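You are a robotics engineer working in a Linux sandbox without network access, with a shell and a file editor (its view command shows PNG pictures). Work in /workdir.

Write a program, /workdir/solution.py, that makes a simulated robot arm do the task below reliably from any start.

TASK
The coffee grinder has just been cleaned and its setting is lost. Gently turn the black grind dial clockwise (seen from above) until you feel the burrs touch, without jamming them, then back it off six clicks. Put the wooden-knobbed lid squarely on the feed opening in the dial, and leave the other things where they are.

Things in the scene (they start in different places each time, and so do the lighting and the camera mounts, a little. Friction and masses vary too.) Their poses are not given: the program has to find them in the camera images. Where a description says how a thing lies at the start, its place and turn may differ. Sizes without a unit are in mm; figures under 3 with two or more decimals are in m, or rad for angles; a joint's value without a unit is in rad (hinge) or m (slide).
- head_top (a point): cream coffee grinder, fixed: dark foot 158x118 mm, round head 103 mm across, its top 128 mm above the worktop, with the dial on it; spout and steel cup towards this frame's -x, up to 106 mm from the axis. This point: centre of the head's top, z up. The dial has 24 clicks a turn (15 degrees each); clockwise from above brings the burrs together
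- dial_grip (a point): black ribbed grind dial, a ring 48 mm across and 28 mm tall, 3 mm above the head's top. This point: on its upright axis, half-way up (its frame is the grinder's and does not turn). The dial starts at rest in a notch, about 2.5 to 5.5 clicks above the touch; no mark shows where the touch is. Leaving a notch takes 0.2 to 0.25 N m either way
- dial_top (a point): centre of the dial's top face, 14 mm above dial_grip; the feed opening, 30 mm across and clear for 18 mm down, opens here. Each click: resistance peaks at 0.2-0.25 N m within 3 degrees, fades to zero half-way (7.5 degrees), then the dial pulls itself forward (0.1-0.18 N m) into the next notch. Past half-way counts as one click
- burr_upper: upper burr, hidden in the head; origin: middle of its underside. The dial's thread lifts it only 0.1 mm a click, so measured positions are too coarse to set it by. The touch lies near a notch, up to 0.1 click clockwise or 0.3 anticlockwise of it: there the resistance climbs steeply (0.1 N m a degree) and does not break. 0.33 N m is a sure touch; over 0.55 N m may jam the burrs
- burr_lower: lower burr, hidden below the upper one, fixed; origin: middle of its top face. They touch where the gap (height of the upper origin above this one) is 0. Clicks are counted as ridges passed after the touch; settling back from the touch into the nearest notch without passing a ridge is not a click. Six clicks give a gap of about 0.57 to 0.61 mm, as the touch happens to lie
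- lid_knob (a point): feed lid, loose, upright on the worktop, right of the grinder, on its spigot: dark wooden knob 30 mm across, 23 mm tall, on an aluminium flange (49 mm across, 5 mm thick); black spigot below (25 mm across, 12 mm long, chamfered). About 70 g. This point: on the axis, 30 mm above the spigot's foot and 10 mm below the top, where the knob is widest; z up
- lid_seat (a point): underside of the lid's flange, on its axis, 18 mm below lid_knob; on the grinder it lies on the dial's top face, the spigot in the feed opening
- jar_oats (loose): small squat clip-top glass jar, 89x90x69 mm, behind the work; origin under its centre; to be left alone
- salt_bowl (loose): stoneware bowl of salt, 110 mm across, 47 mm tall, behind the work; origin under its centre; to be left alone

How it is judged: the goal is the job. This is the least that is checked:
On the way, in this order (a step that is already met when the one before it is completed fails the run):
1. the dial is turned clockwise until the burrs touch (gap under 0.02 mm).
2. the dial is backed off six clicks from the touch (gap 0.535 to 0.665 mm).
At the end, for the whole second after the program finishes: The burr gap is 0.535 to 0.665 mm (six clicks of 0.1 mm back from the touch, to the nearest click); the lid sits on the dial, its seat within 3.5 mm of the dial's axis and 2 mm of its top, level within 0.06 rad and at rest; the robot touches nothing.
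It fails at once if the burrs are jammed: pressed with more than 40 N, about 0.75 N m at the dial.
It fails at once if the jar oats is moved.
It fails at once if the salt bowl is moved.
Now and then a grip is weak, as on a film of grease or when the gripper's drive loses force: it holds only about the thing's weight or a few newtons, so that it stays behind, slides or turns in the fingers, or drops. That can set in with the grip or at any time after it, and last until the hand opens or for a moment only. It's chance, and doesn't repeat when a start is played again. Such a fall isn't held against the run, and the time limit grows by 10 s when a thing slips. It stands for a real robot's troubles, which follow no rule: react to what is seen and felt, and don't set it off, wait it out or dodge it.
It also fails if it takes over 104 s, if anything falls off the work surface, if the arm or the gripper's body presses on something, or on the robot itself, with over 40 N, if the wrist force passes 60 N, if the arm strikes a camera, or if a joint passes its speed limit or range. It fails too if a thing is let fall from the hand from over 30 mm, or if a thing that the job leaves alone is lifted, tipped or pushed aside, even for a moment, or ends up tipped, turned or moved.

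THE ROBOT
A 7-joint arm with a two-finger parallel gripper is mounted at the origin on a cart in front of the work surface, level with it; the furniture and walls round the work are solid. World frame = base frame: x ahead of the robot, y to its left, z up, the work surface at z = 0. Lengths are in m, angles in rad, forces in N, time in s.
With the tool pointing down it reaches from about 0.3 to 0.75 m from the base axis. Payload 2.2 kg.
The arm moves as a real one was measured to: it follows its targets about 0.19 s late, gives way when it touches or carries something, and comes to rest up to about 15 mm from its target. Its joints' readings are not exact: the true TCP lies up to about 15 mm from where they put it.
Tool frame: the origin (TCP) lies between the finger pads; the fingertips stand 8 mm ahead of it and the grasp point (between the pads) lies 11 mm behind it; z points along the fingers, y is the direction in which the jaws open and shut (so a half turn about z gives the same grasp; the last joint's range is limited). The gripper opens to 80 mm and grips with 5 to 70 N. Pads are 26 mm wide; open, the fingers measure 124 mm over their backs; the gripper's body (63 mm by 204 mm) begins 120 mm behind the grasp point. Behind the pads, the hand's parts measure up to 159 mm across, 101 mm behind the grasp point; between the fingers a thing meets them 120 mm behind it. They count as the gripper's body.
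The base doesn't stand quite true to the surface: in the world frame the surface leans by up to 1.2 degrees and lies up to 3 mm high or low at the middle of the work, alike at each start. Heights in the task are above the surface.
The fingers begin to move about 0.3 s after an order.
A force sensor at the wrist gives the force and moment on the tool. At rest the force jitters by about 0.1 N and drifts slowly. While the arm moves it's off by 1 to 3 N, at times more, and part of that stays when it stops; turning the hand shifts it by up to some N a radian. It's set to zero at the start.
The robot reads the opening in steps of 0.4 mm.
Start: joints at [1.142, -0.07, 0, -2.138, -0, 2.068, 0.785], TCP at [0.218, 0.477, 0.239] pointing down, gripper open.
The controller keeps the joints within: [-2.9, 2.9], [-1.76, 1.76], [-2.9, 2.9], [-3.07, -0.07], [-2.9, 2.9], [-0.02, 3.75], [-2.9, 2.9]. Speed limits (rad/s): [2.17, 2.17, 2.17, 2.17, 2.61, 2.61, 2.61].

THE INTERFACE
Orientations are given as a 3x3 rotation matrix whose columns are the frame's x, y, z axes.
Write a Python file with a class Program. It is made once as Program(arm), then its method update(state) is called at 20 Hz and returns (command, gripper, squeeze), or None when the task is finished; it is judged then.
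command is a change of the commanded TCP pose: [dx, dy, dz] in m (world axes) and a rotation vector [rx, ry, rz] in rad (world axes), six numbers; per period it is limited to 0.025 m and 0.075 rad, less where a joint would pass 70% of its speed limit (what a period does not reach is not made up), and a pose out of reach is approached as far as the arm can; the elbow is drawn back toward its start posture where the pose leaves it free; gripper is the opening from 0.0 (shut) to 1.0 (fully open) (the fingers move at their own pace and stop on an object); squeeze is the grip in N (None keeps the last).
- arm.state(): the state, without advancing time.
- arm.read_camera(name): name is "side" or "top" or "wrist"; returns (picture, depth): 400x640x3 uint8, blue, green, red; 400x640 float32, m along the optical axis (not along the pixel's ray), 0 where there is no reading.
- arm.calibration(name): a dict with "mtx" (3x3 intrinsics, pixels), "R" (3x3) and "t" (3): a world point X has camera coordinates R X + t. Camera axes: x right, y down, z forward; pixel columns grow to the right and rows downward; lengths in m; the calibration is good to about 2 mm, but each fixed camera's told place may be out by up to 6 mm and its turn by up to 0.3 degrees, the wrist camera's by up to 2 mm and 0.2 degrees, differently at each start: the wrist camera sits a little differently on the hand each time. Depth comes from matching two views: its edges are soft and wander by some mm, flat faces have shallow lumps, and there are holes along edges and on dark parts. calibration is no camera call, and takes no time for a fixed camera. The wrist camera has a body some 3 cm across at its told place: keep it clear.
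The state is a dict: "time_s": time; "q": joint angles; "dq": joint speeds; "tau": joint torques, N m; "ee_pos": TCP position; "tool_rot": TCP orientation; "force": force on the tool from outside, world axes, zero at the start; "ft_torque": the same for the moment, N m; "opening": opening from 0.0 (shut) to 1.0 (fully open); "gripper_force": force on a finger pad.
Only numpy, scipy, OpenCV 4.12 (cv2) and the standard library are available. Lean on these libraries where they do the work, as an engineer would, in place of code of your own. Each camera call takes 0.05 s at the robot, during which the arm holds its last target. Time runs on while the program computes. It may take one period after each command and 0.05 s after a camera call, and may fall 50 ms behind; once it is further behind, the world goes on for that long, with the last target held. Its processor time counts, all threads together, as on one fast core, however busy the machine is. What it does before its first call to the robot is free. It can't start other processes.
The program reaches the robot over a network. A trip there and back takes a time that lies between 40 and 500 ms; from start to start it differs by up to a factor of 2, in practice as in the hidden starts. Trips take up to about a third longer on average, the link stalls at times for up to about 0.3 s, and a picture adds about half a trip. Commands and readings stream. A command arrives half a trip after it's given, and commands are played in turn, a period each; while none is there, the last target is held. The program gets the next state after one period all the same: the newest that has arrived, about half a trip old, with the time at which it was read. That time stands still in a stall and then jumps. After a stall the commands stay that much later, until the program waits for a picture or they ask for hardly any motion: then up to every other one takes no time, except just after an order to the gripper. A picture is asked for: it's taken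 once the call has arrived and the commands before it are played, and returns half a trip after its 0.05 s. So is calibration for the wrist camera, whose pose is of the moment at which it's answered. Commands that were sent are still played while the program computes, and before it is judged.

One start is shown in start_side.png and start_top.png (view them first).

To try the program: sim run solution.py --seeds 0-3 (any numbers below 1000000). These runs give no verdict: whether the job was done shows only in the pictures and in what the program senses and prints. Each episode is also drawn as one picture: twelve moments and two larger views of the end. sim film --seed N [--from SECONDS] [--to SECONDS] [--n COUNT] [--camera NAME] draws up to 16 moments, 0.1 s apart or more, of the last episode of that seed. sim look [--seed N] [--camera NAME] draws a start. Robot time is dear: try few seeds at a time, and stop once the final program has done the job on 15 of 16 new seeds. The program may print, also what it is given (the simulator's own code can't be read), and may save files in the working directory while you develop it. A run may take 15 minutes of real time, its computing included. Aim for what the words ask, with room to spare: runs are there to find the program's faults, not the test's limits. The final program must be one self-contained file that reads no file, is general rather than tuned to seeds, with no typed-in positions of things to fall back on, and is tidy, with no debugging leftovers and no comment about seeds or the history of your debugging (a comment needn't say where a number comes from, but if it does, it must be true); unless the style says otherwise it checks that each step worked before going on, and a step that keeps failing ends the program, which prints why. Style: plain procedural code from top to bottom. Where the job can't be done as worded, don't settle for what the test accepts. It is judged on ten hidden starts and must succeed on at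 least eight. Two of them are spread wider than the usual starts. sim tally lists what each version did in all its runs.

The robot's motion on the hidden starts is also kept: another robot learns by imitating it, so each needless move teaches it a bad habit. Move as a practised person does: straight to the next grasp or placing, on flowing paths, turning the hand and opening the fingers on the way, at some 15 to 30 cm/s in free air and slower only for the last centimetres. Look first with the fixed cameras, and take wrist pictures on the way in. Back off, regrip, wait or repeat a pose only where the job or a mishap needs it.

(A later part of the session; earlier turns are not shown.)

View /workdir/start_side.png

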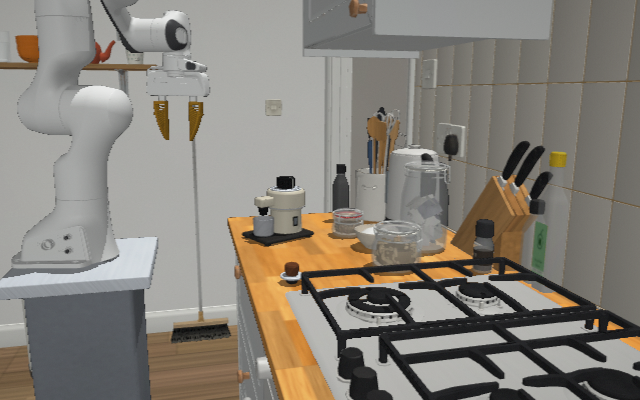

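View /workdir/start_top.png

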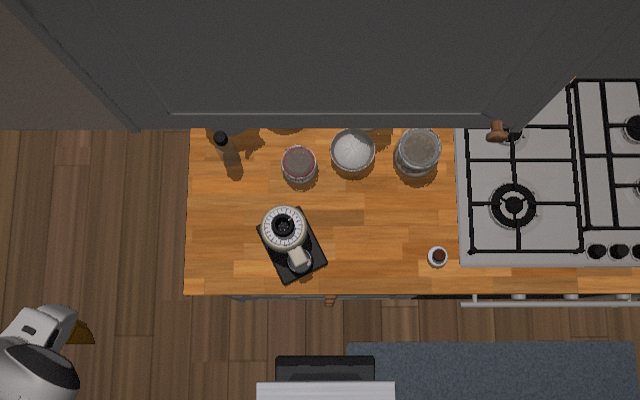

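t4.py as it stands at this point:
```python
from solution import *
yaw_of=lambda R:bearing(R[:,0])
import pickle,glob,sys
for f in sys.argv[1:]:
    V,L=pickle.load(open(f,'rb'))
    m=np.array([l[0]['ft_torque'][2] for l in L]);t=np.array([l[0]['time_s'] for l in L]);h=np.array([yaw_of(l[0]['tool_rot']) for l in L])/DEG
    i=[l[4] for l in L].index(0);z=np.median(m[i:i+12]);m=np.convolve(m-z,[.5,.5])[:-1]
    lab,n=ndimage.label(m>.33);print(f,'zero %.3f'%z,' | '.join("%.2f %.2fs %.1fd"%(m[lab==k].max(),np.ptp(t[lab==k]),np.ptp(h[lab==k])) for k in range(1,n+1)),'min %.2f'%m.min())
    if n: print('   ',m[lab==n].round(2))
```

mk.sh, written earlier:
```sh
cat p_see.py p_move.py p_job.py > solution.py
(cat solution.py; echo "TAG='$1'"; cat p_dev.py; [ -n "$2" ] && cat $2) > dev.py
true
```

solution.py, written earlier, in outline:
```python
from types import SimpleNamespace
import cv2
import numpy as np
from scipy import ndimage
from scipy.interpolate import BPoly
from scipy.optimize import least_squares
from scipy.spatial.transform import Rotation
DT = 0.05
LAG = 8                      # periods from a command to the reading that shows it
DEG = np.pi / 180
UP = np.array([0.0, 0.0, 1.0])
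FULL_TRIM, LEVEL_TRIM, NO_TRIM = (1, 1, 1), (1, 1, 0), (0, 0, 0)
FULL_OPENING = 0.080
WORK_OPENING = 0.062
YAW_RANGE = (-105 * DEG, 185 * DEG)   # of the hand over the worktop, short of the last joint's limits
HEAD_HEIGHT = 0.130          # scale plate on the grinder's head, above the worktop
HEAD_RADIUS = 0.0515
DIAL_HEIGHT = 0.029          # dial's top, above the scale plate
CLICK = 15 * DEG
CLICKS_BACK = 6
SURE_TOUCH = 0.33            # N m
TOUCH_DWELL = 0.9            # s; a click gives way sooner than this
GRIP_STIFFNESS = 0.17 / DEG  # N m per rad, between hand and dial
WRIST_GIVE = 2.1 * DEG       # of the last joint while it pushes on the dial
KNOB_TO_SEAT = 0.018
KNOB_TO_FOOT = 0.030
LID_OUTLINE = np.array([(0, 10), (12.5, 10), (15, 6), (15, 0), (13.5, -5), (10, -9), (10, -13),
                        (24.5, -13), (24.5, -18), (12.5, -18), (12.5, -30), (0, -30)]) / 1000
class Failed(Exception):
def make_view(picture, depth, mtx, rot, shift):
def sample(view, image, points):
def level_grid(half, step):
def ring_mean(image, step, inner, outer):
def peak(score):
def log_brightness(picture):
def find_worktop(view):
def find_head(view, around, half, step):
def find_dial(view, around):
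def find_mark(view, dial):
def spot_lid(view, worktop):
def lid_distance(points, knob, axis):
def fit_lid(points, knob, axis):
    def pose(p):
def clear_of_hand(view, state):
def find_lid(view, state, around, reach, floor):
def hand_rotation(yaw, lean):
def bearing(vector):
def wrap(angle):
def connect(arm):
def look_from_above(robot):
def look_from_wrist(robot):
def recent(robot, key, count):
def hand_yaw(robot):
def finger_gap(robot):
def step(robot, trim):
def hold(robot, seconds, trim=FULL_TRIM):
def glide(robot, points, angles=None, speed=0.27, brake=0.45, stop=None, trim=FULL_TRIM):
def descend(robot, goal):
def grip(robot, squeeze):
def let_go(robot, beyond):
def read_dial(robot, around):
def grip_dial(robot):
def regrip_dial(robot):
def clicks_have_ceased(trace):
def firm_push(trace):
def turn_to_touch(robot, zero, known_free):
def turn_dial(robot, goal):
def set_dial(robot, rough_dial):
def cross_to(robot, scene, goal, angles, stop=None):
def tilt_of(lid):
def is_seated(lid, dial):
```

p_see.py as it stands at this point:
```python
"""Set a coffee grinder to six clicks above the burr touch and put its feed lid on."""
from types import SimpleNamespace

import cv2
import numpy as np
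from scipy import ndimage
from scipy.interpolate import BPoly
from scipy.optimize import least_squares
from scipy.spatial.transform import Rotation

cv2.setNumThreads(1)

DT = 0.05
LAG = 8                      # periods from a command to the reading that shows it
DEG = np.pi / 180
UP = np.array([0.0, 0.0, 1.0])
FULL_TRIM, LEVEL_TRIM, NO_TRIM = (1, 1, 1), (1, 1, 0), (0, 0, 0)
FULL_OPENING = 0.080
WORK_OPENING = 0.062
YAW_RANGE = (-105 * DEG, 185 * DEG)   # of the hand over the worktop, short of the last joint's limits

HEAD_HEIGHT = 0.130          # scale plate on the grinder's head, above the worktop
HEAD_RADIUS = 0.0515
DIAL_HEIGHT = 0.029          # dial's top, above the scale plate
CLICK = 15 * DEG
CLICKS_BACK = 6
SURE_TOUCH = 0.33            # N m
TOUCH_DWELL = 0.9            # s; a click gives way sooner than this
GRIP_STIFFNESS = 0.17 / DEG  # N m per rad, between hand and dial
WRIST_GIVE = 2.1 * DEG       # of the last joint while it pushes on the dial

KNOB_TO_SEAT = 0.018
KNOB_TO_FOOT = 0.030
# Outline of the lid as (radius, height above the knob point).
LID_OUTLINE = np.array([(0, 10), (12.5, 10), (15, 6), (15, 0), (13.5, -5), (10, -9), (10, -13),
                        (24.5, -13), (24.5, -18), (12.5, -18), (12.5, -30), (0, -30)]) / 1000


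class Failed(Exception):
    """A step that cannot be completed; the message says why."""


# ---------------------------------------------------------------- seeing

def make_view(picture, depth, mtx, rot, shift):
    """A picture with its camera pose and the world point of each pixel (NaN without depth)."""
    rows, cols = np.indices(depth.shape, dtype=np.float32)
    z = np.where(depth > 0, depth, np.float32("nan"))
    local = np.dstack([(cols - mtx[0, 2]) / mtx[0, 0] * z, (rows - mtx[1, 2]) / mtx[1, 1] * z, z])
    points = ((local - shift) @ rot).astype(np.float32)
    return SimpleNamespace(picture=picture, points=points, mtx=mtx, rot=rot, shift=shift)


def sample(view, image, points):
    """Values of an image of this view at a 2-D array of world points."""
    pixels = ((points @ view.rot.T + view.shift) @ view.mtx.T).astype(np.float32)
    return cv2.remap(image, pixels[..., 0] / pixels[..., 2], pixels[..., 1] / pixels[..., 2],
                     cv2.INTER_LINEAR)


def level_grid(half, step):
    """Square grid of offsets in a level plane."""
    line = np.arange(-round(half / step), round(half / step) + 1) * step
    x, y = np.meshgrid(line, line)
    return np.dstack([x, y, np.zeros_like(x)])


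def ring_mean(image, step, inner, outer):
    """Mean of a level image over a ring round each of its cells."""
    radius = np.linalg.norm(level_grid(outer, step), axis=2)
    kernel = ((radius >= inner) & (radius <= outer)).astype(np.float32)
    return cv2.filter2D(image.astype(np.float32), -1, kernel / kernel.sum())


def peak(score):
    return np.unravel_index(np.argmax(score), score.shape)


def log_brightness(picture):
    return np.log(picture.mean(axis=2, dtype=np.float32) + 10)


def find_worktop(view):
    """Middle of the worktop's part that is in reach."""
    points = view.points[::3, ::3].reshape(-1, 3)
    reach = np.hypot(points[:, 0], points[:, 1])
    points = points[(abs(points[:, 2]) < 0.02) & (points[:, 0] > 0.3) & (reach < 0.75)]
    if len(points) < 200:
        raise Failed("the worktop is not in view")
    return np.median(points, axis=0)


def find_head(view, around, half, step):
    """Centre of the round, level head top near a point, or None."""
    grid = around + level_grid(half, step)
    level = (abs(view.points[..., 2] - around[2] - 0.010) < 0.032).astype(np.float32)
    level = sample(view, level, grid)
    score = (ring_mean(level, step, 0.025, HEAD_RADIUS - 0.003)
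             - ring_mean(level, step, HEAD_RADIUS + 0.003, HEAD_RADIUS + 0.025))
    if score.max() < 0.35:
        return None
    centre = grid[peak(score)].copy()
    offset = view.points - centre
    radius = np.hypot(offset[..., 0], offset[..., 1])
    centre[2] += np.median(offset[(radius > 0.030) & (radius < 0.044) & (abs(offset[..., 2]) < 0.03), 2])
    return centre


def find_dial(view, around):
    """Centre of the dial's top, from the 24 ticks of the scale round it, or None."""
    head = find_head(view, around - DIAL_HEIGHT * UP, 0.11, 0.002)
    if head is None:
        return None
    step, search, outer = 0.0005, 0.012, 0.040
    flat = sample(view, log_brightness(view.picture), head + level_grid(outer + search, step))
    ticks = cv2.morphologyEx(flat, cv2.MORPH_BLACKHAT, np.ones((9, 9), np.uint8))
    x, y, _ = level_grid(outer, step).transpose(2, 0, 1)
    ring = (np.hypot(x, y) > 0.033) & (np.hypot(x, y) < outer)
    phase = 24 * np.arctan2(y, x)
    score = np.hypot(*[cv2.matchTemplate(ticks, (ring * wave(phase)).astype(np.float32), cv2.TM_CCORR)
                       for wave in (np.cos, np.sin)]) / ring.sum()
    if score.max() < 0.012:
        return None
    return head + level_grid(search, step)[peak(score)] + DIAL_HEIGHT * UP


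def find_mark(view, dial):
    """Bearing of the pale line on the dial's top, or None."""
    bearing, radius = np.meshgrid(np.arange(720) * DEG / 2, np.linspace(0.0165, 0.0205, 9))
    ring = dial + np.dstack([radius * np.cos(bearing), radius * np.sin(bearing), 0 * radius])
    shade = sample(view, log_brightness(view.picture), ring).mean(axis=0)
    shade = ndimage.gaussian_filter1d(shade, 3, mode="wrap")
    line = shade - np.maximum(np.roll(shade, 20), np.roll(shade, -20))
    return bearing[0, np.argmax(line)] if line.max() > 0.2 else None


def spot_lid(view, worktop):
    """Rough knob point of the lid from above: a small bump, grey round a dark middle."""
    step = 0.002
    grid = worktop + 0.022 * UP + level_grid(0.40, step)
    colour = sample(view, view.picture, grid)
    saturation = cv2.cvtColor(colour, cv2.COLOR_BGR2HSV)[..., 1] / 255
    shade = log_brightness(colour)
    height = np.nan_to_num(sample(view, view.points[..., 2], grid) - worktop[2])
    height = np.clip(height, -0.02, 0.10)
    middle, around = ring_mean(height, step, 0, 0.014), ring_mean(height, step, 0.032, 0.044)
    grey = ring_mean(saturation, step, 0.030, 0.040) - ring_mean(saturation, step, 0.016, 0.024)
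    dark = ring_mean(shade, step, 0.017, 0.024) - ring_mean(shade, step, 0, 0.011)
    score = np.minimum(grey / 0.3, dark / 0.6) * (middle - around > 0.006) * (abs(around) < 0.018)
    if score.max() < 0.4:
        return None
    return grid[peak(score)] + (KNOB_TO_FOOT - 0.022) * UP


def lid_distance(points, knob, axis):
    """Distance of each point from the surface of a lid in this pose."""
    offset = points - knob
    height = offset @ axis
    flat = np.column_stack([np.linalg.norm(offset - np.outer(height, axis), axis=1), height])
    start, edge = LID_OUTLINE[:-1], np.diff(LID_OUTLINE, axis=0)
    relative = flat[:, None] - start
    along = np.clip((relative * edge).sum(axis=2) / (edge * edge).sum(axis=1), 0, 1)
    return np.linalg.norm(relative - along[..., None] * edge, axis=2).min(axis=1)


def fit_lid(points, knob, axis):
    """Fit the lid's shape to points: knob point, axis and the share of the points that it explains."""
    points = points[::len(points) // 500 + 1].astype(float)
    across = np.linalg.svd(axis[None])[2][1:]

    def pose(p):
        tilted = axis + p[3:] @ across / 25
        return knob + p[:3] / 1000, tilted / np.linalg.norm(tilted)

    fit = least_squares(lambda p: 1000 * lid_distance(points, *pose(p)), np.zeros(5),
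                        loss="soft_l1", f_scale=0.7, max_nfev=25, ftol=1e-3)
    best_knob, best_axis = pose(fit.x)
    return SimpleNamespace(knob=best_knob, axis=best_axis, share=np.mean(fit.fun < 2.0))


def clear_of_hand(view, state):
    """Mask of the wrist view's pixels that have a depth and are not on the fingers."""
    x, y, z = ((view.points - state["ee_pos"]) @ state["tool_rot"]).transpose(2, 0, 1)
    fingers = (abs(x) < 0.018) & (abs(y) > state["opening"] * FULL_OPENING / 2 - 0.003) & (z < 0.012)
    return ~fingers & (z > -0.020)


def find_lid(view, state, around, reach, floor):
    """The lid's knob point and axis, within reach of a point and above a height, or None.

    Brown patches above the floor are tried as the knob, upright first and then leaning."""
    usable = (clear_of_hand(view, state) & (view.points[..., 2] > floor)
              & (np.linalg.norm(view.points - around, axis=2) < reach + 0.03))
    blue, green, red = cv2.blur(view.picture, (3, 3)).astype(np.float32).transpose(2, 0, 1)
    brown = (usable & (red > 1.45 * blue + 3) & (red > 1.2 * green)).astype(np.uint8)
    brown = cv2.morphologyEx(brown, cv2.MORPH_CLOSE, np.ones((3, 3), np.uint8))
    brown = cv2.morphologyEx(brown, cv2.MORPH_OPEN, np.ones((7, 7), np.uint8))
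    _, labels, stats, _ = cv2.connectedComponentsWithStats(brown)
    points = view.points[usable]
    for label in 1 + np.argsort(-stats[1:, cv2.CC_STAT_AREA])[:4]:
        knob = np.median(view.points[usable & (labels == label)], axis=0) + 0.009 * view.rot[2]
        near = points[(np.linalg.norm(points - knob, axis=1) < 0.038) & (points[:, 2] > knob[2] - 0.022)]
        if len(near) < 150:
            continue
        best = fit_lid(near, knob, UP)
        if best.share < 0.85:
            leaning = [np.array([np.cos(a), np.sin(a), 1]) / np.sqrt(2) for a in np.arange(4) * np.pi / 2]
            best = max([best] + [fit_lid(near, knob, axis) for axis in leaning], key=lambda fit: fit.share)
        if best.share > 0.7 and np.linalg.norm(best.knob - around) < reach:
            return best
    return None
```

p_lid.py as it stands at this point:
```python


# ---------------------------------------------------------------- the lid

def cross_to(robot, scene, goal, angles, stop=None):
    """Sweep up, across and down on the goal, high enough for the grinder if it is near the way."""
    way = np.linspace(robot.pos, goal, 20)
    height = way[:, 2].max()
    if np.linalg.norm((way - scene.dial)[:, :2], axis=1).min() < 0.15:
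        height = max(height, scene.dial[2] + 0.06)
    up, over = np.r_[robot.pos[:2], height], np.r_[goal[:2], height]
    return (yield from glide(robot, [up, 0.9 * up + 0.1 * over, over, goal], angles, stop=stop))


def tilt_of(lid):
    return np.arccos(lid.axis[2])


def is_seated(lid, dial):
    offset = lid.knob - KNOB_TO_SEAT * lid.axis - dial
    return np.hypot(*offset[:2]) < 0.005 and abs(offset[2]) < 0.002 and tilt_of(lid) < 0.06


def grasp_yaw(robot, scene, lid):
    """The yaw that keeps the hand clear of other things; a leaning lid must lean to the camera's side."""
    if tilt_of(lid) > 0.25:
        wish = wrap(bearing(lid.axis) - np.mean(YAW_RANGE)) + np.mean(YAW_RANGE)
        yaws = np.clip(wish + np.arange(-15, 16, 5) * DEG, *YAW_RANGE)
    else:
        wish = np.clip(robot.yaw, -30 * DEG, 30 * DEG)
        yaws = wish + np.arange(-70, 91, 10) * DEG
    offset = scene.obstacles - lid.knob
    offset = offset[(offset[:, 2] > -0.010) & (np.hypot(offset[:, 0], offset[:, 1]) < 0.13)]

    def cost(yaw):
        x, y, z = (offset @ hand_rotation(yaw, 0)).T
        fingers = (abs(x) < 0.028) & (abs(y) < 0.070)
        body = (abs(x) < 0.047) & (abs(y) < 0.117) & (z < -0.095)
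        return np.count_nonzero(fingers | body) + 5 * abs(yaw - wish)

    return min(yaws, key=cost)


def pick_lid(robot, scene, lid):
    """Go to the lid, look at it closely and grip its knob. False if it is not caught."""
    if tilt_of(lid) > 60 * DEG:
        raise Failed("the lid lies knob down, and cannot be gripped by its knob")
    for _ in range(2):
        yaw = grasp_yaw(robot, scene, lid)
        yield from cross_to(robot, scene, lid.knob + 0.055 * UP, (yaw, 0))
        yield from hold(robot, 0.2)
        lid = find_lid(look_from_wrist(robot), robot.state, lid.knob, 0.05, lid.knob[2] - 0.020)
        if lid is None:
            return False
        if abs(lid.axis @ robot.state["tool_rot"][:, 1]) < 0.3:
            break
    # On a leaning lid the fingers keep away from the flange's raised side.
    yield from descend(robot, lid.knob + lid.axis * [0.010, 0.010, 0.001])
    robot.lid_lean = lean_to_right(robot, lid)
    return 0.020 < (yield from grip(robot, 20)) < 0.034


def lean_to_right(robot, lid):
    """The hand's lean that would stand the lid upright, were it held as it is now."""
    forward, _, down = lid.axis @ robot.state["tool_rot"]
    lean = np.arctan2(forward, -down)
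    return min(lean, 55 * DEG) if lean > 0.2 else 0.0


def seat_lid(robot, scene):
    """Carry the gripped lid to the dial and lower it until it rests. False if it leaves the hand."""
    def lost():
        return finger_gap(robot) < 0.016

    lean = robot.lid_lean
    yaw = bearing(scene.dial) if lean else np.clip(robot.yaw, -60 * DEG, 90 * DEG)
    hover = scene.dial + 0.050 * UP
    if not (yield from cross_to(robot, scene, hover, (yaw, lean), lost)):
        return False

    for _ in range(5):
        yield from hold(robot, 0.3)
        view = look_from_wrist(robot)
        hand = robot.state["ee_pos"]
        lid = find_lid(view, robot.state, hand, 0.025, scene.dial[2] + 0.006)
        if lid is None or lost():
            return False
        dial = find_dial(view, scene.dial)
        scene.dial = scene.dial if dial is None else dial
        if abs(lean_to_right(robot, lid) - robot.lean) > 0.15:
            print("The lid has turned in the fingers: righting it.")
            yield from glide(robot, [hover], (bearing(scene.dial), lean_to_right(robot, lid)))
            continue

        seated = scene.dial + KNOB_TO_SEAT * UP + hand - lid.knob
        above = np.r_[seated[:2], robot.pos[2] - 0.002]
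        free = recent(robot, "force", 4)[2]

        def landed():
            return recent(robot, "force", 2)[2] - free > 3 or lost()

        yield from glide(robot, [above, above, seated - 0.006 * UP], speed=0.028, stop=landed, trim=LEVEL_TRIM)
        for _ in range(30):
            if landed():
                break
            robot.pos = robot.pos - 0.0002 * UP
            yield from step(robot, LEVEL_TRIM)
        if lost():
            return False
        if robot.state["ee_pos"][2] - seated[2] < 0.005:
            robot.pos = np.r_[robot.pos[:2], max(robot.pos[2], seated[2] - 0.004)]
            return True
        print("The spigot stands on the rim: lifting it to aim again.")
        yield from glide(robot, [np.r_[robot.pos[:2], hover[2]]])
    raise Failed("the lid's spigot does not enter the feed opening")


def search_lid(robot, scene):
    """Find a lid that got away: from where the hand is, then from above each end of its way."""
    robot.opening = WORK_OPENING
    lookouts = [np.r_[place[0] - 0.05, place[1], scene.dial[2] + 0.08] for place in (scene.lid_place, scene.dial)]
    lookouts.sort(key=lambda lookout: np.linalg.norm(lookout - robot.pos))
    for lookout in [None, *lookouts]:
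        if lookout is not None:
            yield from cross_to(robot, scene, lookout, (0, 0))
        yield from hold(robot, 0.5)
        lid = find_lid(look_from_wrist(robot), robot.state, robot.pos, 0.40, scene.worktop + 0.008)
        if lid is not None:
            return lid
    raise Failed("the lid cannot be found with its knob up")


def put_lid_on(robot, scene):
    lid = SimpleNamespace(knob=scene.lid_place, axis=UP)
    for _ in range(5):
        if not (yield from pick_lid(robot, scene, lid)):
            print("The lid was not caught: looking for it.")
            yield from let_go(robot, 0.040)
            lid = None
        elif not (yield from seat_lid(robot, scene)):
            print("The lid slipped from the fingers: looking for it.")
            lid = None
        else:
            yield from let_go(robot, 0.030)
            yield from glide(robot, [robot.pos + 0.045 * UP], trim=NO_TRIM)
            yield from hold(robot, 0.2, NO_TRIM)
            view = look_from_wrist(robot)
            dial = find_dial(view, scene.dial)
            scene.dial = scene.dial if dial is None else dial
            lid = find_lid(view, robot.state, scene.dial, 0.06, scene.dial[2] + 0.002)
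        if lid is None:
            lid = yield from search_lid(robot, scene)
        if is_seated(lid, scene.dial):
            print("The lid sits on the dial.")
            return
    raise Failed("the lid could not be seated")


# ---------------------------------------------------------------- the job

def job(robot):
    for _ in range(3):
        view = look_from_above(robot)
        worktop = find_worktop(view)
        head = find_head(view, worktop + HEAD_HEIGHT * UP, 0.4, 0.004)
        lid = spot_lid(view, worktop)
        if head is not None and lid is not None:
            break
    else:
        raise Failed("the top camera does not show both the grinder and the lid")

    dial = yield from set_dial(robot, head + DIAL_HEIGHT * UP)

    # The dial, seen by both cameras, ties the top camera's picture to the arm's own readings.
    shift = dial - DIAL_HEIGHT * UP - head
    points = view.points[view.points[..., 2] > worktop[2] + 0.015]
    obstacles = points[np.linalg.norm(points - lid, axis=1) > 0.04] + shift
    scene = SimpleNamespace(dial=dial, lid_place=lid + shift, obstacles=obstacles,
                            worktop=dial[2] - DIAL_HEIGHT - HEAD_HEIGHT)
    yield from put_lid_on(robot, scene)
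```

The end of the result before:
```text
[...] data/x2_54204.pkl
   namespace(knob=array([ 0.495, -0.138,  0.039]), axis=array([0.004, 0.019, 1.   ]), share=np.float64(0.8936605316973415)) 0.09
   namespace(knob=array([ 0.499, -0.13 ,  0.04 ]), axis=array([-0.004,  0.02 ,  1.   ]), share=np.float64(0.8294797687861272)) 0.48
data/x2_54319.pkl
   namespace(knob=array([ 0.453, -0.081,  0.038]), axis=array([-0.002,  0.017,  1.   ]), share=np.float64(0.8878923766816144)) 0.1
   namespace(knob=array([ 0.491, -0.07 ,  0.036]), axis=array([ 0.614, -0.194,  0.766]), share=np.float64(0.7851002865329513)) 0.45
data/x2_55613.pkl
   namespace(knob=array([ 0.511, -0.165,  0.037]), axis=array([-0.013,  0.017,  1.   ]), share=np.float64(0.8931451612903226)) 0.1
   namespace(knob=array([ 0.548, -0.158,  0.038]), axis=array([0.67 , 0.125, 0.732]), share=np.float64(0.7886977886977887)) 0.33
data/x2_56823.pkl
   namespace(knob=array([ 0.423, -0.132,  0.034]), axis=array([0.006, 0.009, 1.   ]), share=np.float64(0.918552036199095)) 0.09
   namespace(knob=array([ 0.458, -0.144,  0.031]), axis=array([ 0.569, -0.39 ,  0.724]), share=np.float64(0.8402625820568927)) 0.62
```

```bash
cd /workdir; cat > t8.py <<'E'
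from solution import *
import pickle,glob
def mv(pd,c): return make_view(*pd,c['mtx'],c['R'],c['t'])
I=np.full((800,1600,3),255,'u1')
for k in range(0,1601,100): cv2.line(I,(k,0),(k,800),(220,220,220));cv2.line(I,(0,k),(1600,k),(220,220,220))
for f in sorted(glob.glob('data/cap*'))[:3]:
  d=pickle.load(open(f,'rb'))
  for n,c in (('top',(0,0,255)),('side',(255,0,0))):
    P=mv(*d[n]).points.reshape(-1,3);P=P[(P[:,2]>.35)&(P[:,2]<.7)&(P[:,0]>.45)&(P[:,0]<.8)&(abs(P[:,1])<.39)]
    I[((.7-P[:,2])*2000).astype(int),((P[:,0]-.45)*2000).astype(int)]=c
    I[((.4-P[:,1])*1000).astype(int),800+((P[:,0]-.45)*2000).astype(int)]=c
    K=P[(P[:,0]<.58)&(P[:,2]>.53)];print(n,len(K),K.min(0) if len(K) else 0,K.max(0) if len(K) else 0)
cv2.imwrite('a.png',I)
E
python3 t8.py
```

View /workdir/a.png

```text
top 77 [ 0.5647003  -0.2763707   0.53318274] [ 0.5792821  -0.25685093  0.5558507 ]
side 96 [ 0.5643696 -0.2706494  0.5301546] [ 0.57952297 -0.17201929  0.5583212 ]
top 61 [ 0.5639571  -0.26734513  0.5310103 ] [ 0.57946426 -0.25344592  0.5489607 ]
side 127 [ 0.5618931  -0.2723971   0.53002185] [ 0.5796573  -0.17787682  0.5577632 ]
top 70 [ 0.5648131  -0.27027664  0.53110564] [ 0.5797739  -0.2535301   0.55311877]
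side 49 [ 0.5661158 -0.2754135  0.5300035] [ 0.57992494 -0.2073393   0.5413368 ]
```

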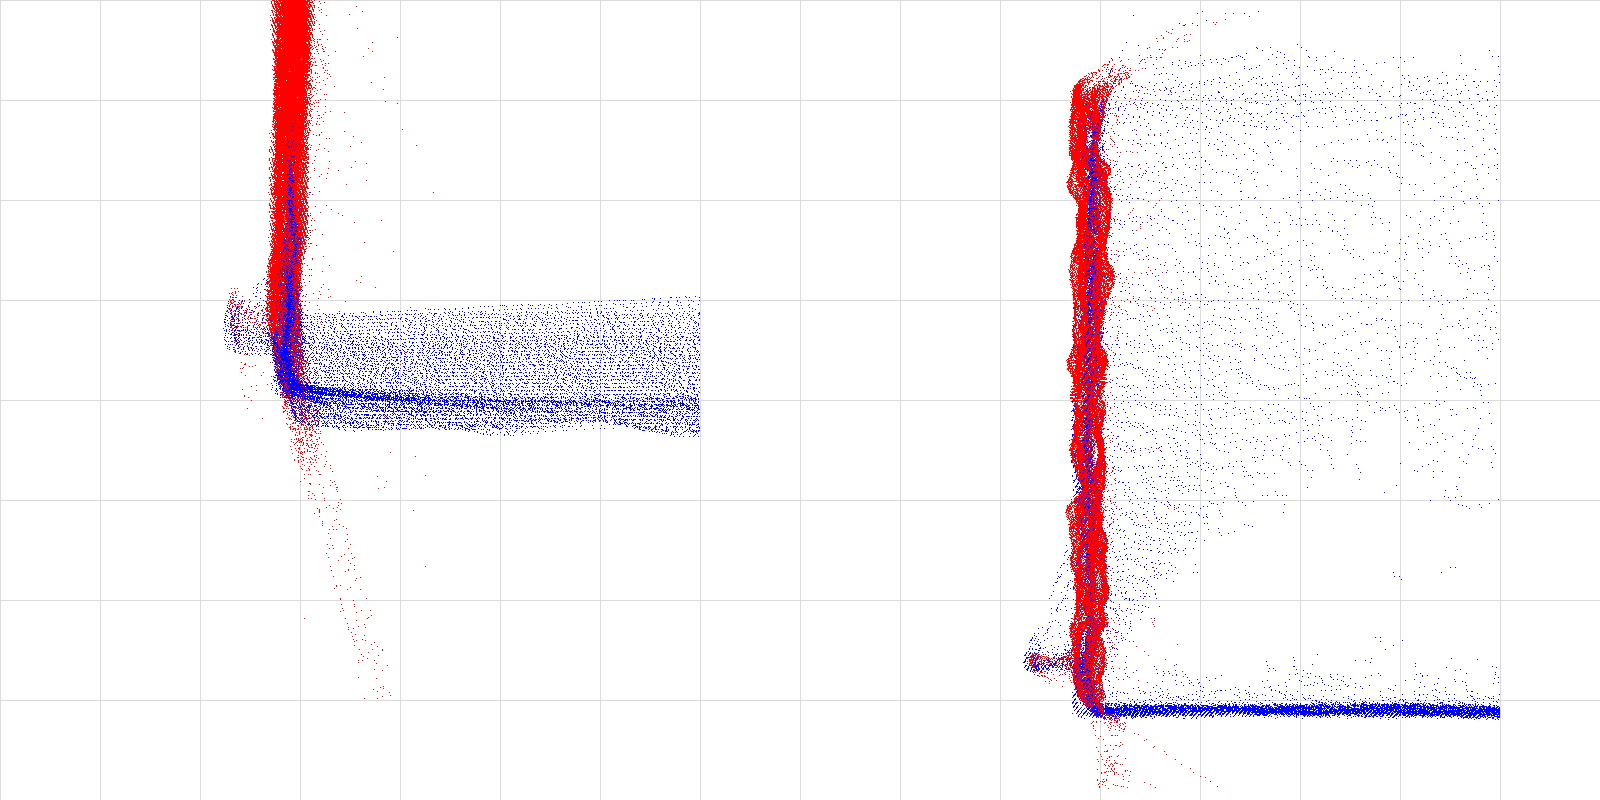

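```bash
cd /workdir; python3 - <<'E'
s=open('p_see.py').read().replace("best.share < 0.85","best.share < 0.8")
s=s.replace('''def find_head(''','''def find_overhang(view):
    """How far ahead the furniture above the worktop begins."""
    x, y, z = view.points.transpose(2, 0, 1)
    overhead = x[(x > 0.35) & (abs(y) < 0.3) & (z > 0.45) & (z < 0.7)]
    return np.percentile(overhead, 5) if len(overhead) > 100 else np.inf


def find_head(''')
open('p_see.py','w').write(s)
s=open('p_lid.py').read()
s=s.replace('''    """Sweep up, across and down on the goal, high enough for the grinder if it is near the way."""''','''    """Sweep up, across and down on the goal: over the grinder if it is near, and short of the overhang."""''')
s=s.replace('''    up, over = np.r_[robot.pos[:2], height], np.r_[goal[:2], height]
''','''    back = max(scene.dial[0], scene.overhang - 0.09)
    up, over = [np.array([min(end[0], back), end[1], height]) for end in (robot.pos, goal)]
''')
s=s.replace("worktop=dial[2] - DIAL_HEIGHT - HEAD_HEIGHT)","worktop=dial[2] - DIAL_HEIGHT - HEAD_HEIGHT, overhang=find_overhang(view) + shift[0])")
open('p_lid.py','w').write(s)
E
cat >> p_dev.py <<'E'
_seated=is_seated
def is_seated(lid,dial):
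    print("  [dev] seat offset",(lid.knob-KNOB_TO_SEAT*lid.axis-dial)*1000,"tilt %.3f share %.2f"%(tilt_of(lid),lid.share),dial);return _seated(lid,dial)
E
sh mk.sh r3; sim run dev.py --seeds 10-15; python3 t4.py data/r3*
```

```text
seed 10: ran (42.23 s, 1.16 s of it while the program computed)
  peaks (forces smoothed over 0.04 s; joint_speed as a share of its limit): {'wrist_N': 7.54, 'joint_speed': 0.29}
  printed:
    Touch felt at 0.45 N m.
    The burrs touch 5 clicks from where the dial stood.
    The mark shows the dial backed off by 6.1 clicks.
    The spigot stands on the rim: lifting it to aim again.
    The spigot stands on the rim: lifting it to aim again.
    The spigot stands on the rim: lifting it to aim again.
      [dev] seat offset [-2.5207 -0.9831 -0.5742] tilt 0.021 share 0.91 [0.4775 0.1256 0.1659]
    The lid sits on the dial.
    saved data/r3_55016.pkl
seed 11: ran (31.4 s, 0.65 s of it while the program computed)
  peaks (forces smoothed over 0.04 s; joint_speed as a share of its limit): {'wrist_N': 7.26, 'joint_speed': 0.27}
  printed:
    Touch felt at 0.44 N m.
    The burrs touch 3 clicks from where the dial stood.
    The mark shows the dial backed off by 6.2 clicks.
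    The spigot stands on the rim: lifting it to aim again.
      [dev] seat offset [-2.5072 -0.422  -0.3591] tilt 0.011 share 0.95 [0.5052 0.1347 0.1658]
    The lid sits on the dial.
    saved data/r3_56443.pkl
seed 12: ran (32.64 s, 0.8 s of it while the program computed)
  peaks (forces smoothed over 0.04 s; joint_speed as a share of its limit): {'wrist_N': 7.64, 'joint_speed': 0.26}
  printed:
    Touch felt at 0.54 N m.
    The burrs touch 3 clicks from where the dial stood.
    The mark shows the dial backed off by 6.0 clicks.
      [dev] seat offset [ 2.9151  2.0574 -0.4648] tilt 0.013 share 0.91 [0.4924 0.2268 0.1665]
    The lid sits on the dial.
    saved data/r3_55420.pkl
seed 13: ran (33.7 s, 0.88 s of it while the program computed)
  peaks (forces smoothed over 0.04 s; joint_speed as a share of its limit): {'wrist_N': 6.77, 'joint_speed': 0.29}
  printed:
    Touch felt at 0.42 N m.
    The burrs touch 3 clicks from where the dial stood.
    The mark shows the dial backed off by 6.0 clicks.
      [dev] seat offset [ 1.0015  2.546  -0.512 ] tilt 0.015 share 0.92 [0.5077 0.0357 0.1678]
    The lid sits on the dial.
    saved data/r3_53966.pkl
seed 14: ran (28.61 s, 0.6 s of it while the program computed)
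  peaks (forces smoothed over 0.04 s; joint_speed as a share of its limit): {'wrist_N': 6.42, 'joint_speed': 0.3}
  printed:
    Touch felt at 0.44 N m.
    The burrs touch 3 clicks from where the dial stood.
    The mark shows the dial backed off by 6.0 clicks.
      [dev] seat offset [-0.224   0.7472 -0.1437] tilt 0.010 share 0.94 [0.5001 0.1416 0.1642]
    The lid sits on the dial.
    saved data/r3_56645.pkl
seed 15: ran (39.9 s, 0.71 s of it while the program computed)
  peaks (forces smoothed over 0.04 s; joint_speed as a share of its limit): {'wrist_N': 8.06, 'joint_speed': 0.28}
  printed:
    Touch felt at 0.46 N m.
    The burrs touch 4 clicks from where the dial stood.
    The mark shows the dial backed off by 6.0 clicks.
      [dev] seat offset [-0.8426 -1.6588 -0.2528] tilt 0.022 share 0.93 [0.5201 0.1047 0.1666]
    The lid sits on the dial.
    saved data/r3_55210.pkl
seed 10 drawn, picture: /workdir/pics/film_25_10.png
seed 11 drawn, picture: /workdir/pics/film_25_11.png
seed 12 drawn, picture: /workdir/pics/film_25_12.png
seed 13 drawn, picture: /workdir/pics/film_25_13.png
seed 14 drawn, picture: /workdir/pics/film_25_14.png
seed 15 drawn, picture: /workdir/pics/film_25_15.png
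6 run
data/r3_53966.pkl zero -0.023 0.34 0.05s 0.1d | 0.35 0.10s 0.1d | 0.34 0.10s 0.2d | 0.42 1.05s 0.8d min -0.43
    [0.33 0.35 0.36 0.36 0.35 0.36 0.38 0.4  0.4  0.38 0.39 0.39 0.41 0.42
 0.42 0.42 0.41 0.4  0.42 0.42 0.41 0.42]
data/r3_55016.pkl zero 0.006 0.35 0.16s 0.3d | 0.34 0.00s 0.0d | 0.36 0.10s 0.2d | 0.35 0.20s 0.4d | 0.45 1.05s 0.8d min -0.39
    [0.33 0.36 0.38 0.38 0.4  0.41 0.41 0.4  0.4  0.41 0.41 0.42 0.42 0.42
 0.42 0.43 0.43 0.45 0.45 0.44 0.44 0.45]
data/r3_55210.pkl zero -0.017 0.38 0.20s 0.6d | 0.39 0.39s 0.6d | 0.38 0.40s 0.7d | 0.39 0.45s 0.8d | 0.47 0.90s 1.3d | 0.48 1.58s 2.1d min -0.36
    [0.36 0.39 0.42 0.39 0.34 0.35 0.35 0.35 0.36 0.35 0.34 0.35 0.37 0.39
 0.41 0.43 0.44 0.46 0.46 0.47 0.48 0.48 0.34]
data/r3_55420.pkl zero 0.022 0.41 0.26s 0.6d | 0.41 0.40s 1.0d | 0.44 0.55s 1.5d | 0.55 1.18s 2.0d min -0.46
    [0.38 0.42 0.44 0.46 0.47 0.47 0.49 0.51 0.51 0.51 0.52 0.51 0.52 0.54
 0.55 0.55 0.55 0.37]
data/r3_56443.pkl zero 0.008 0.35 0.05s 0.1d | 0.36 0.10s 0.2d | 0.45 1.00s 0.8d min -0.40
    [0.35 0.37 0.39 0.39 0.39 0.38 0.4  0.4  0.4  0.42 0.42 0.44 0.44 0.45
 0.44 0.44 0.43 0.44 0.45 0.44 0.45]
data/r3_56645.pkl zero 0.001 0.35 0.20s 0.4d | 0.37 0.25s 0.5d | 0.44 1.00s 1.0d min -0.34
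    [0.35 0.36 0.37 0.38 0.39 0.39 0.39 0.38 0.39 0.4  0.41 0.42 0.43 0.42
 0.43 0.43 0.44 0.44 0.43 0.44 0.44]
```

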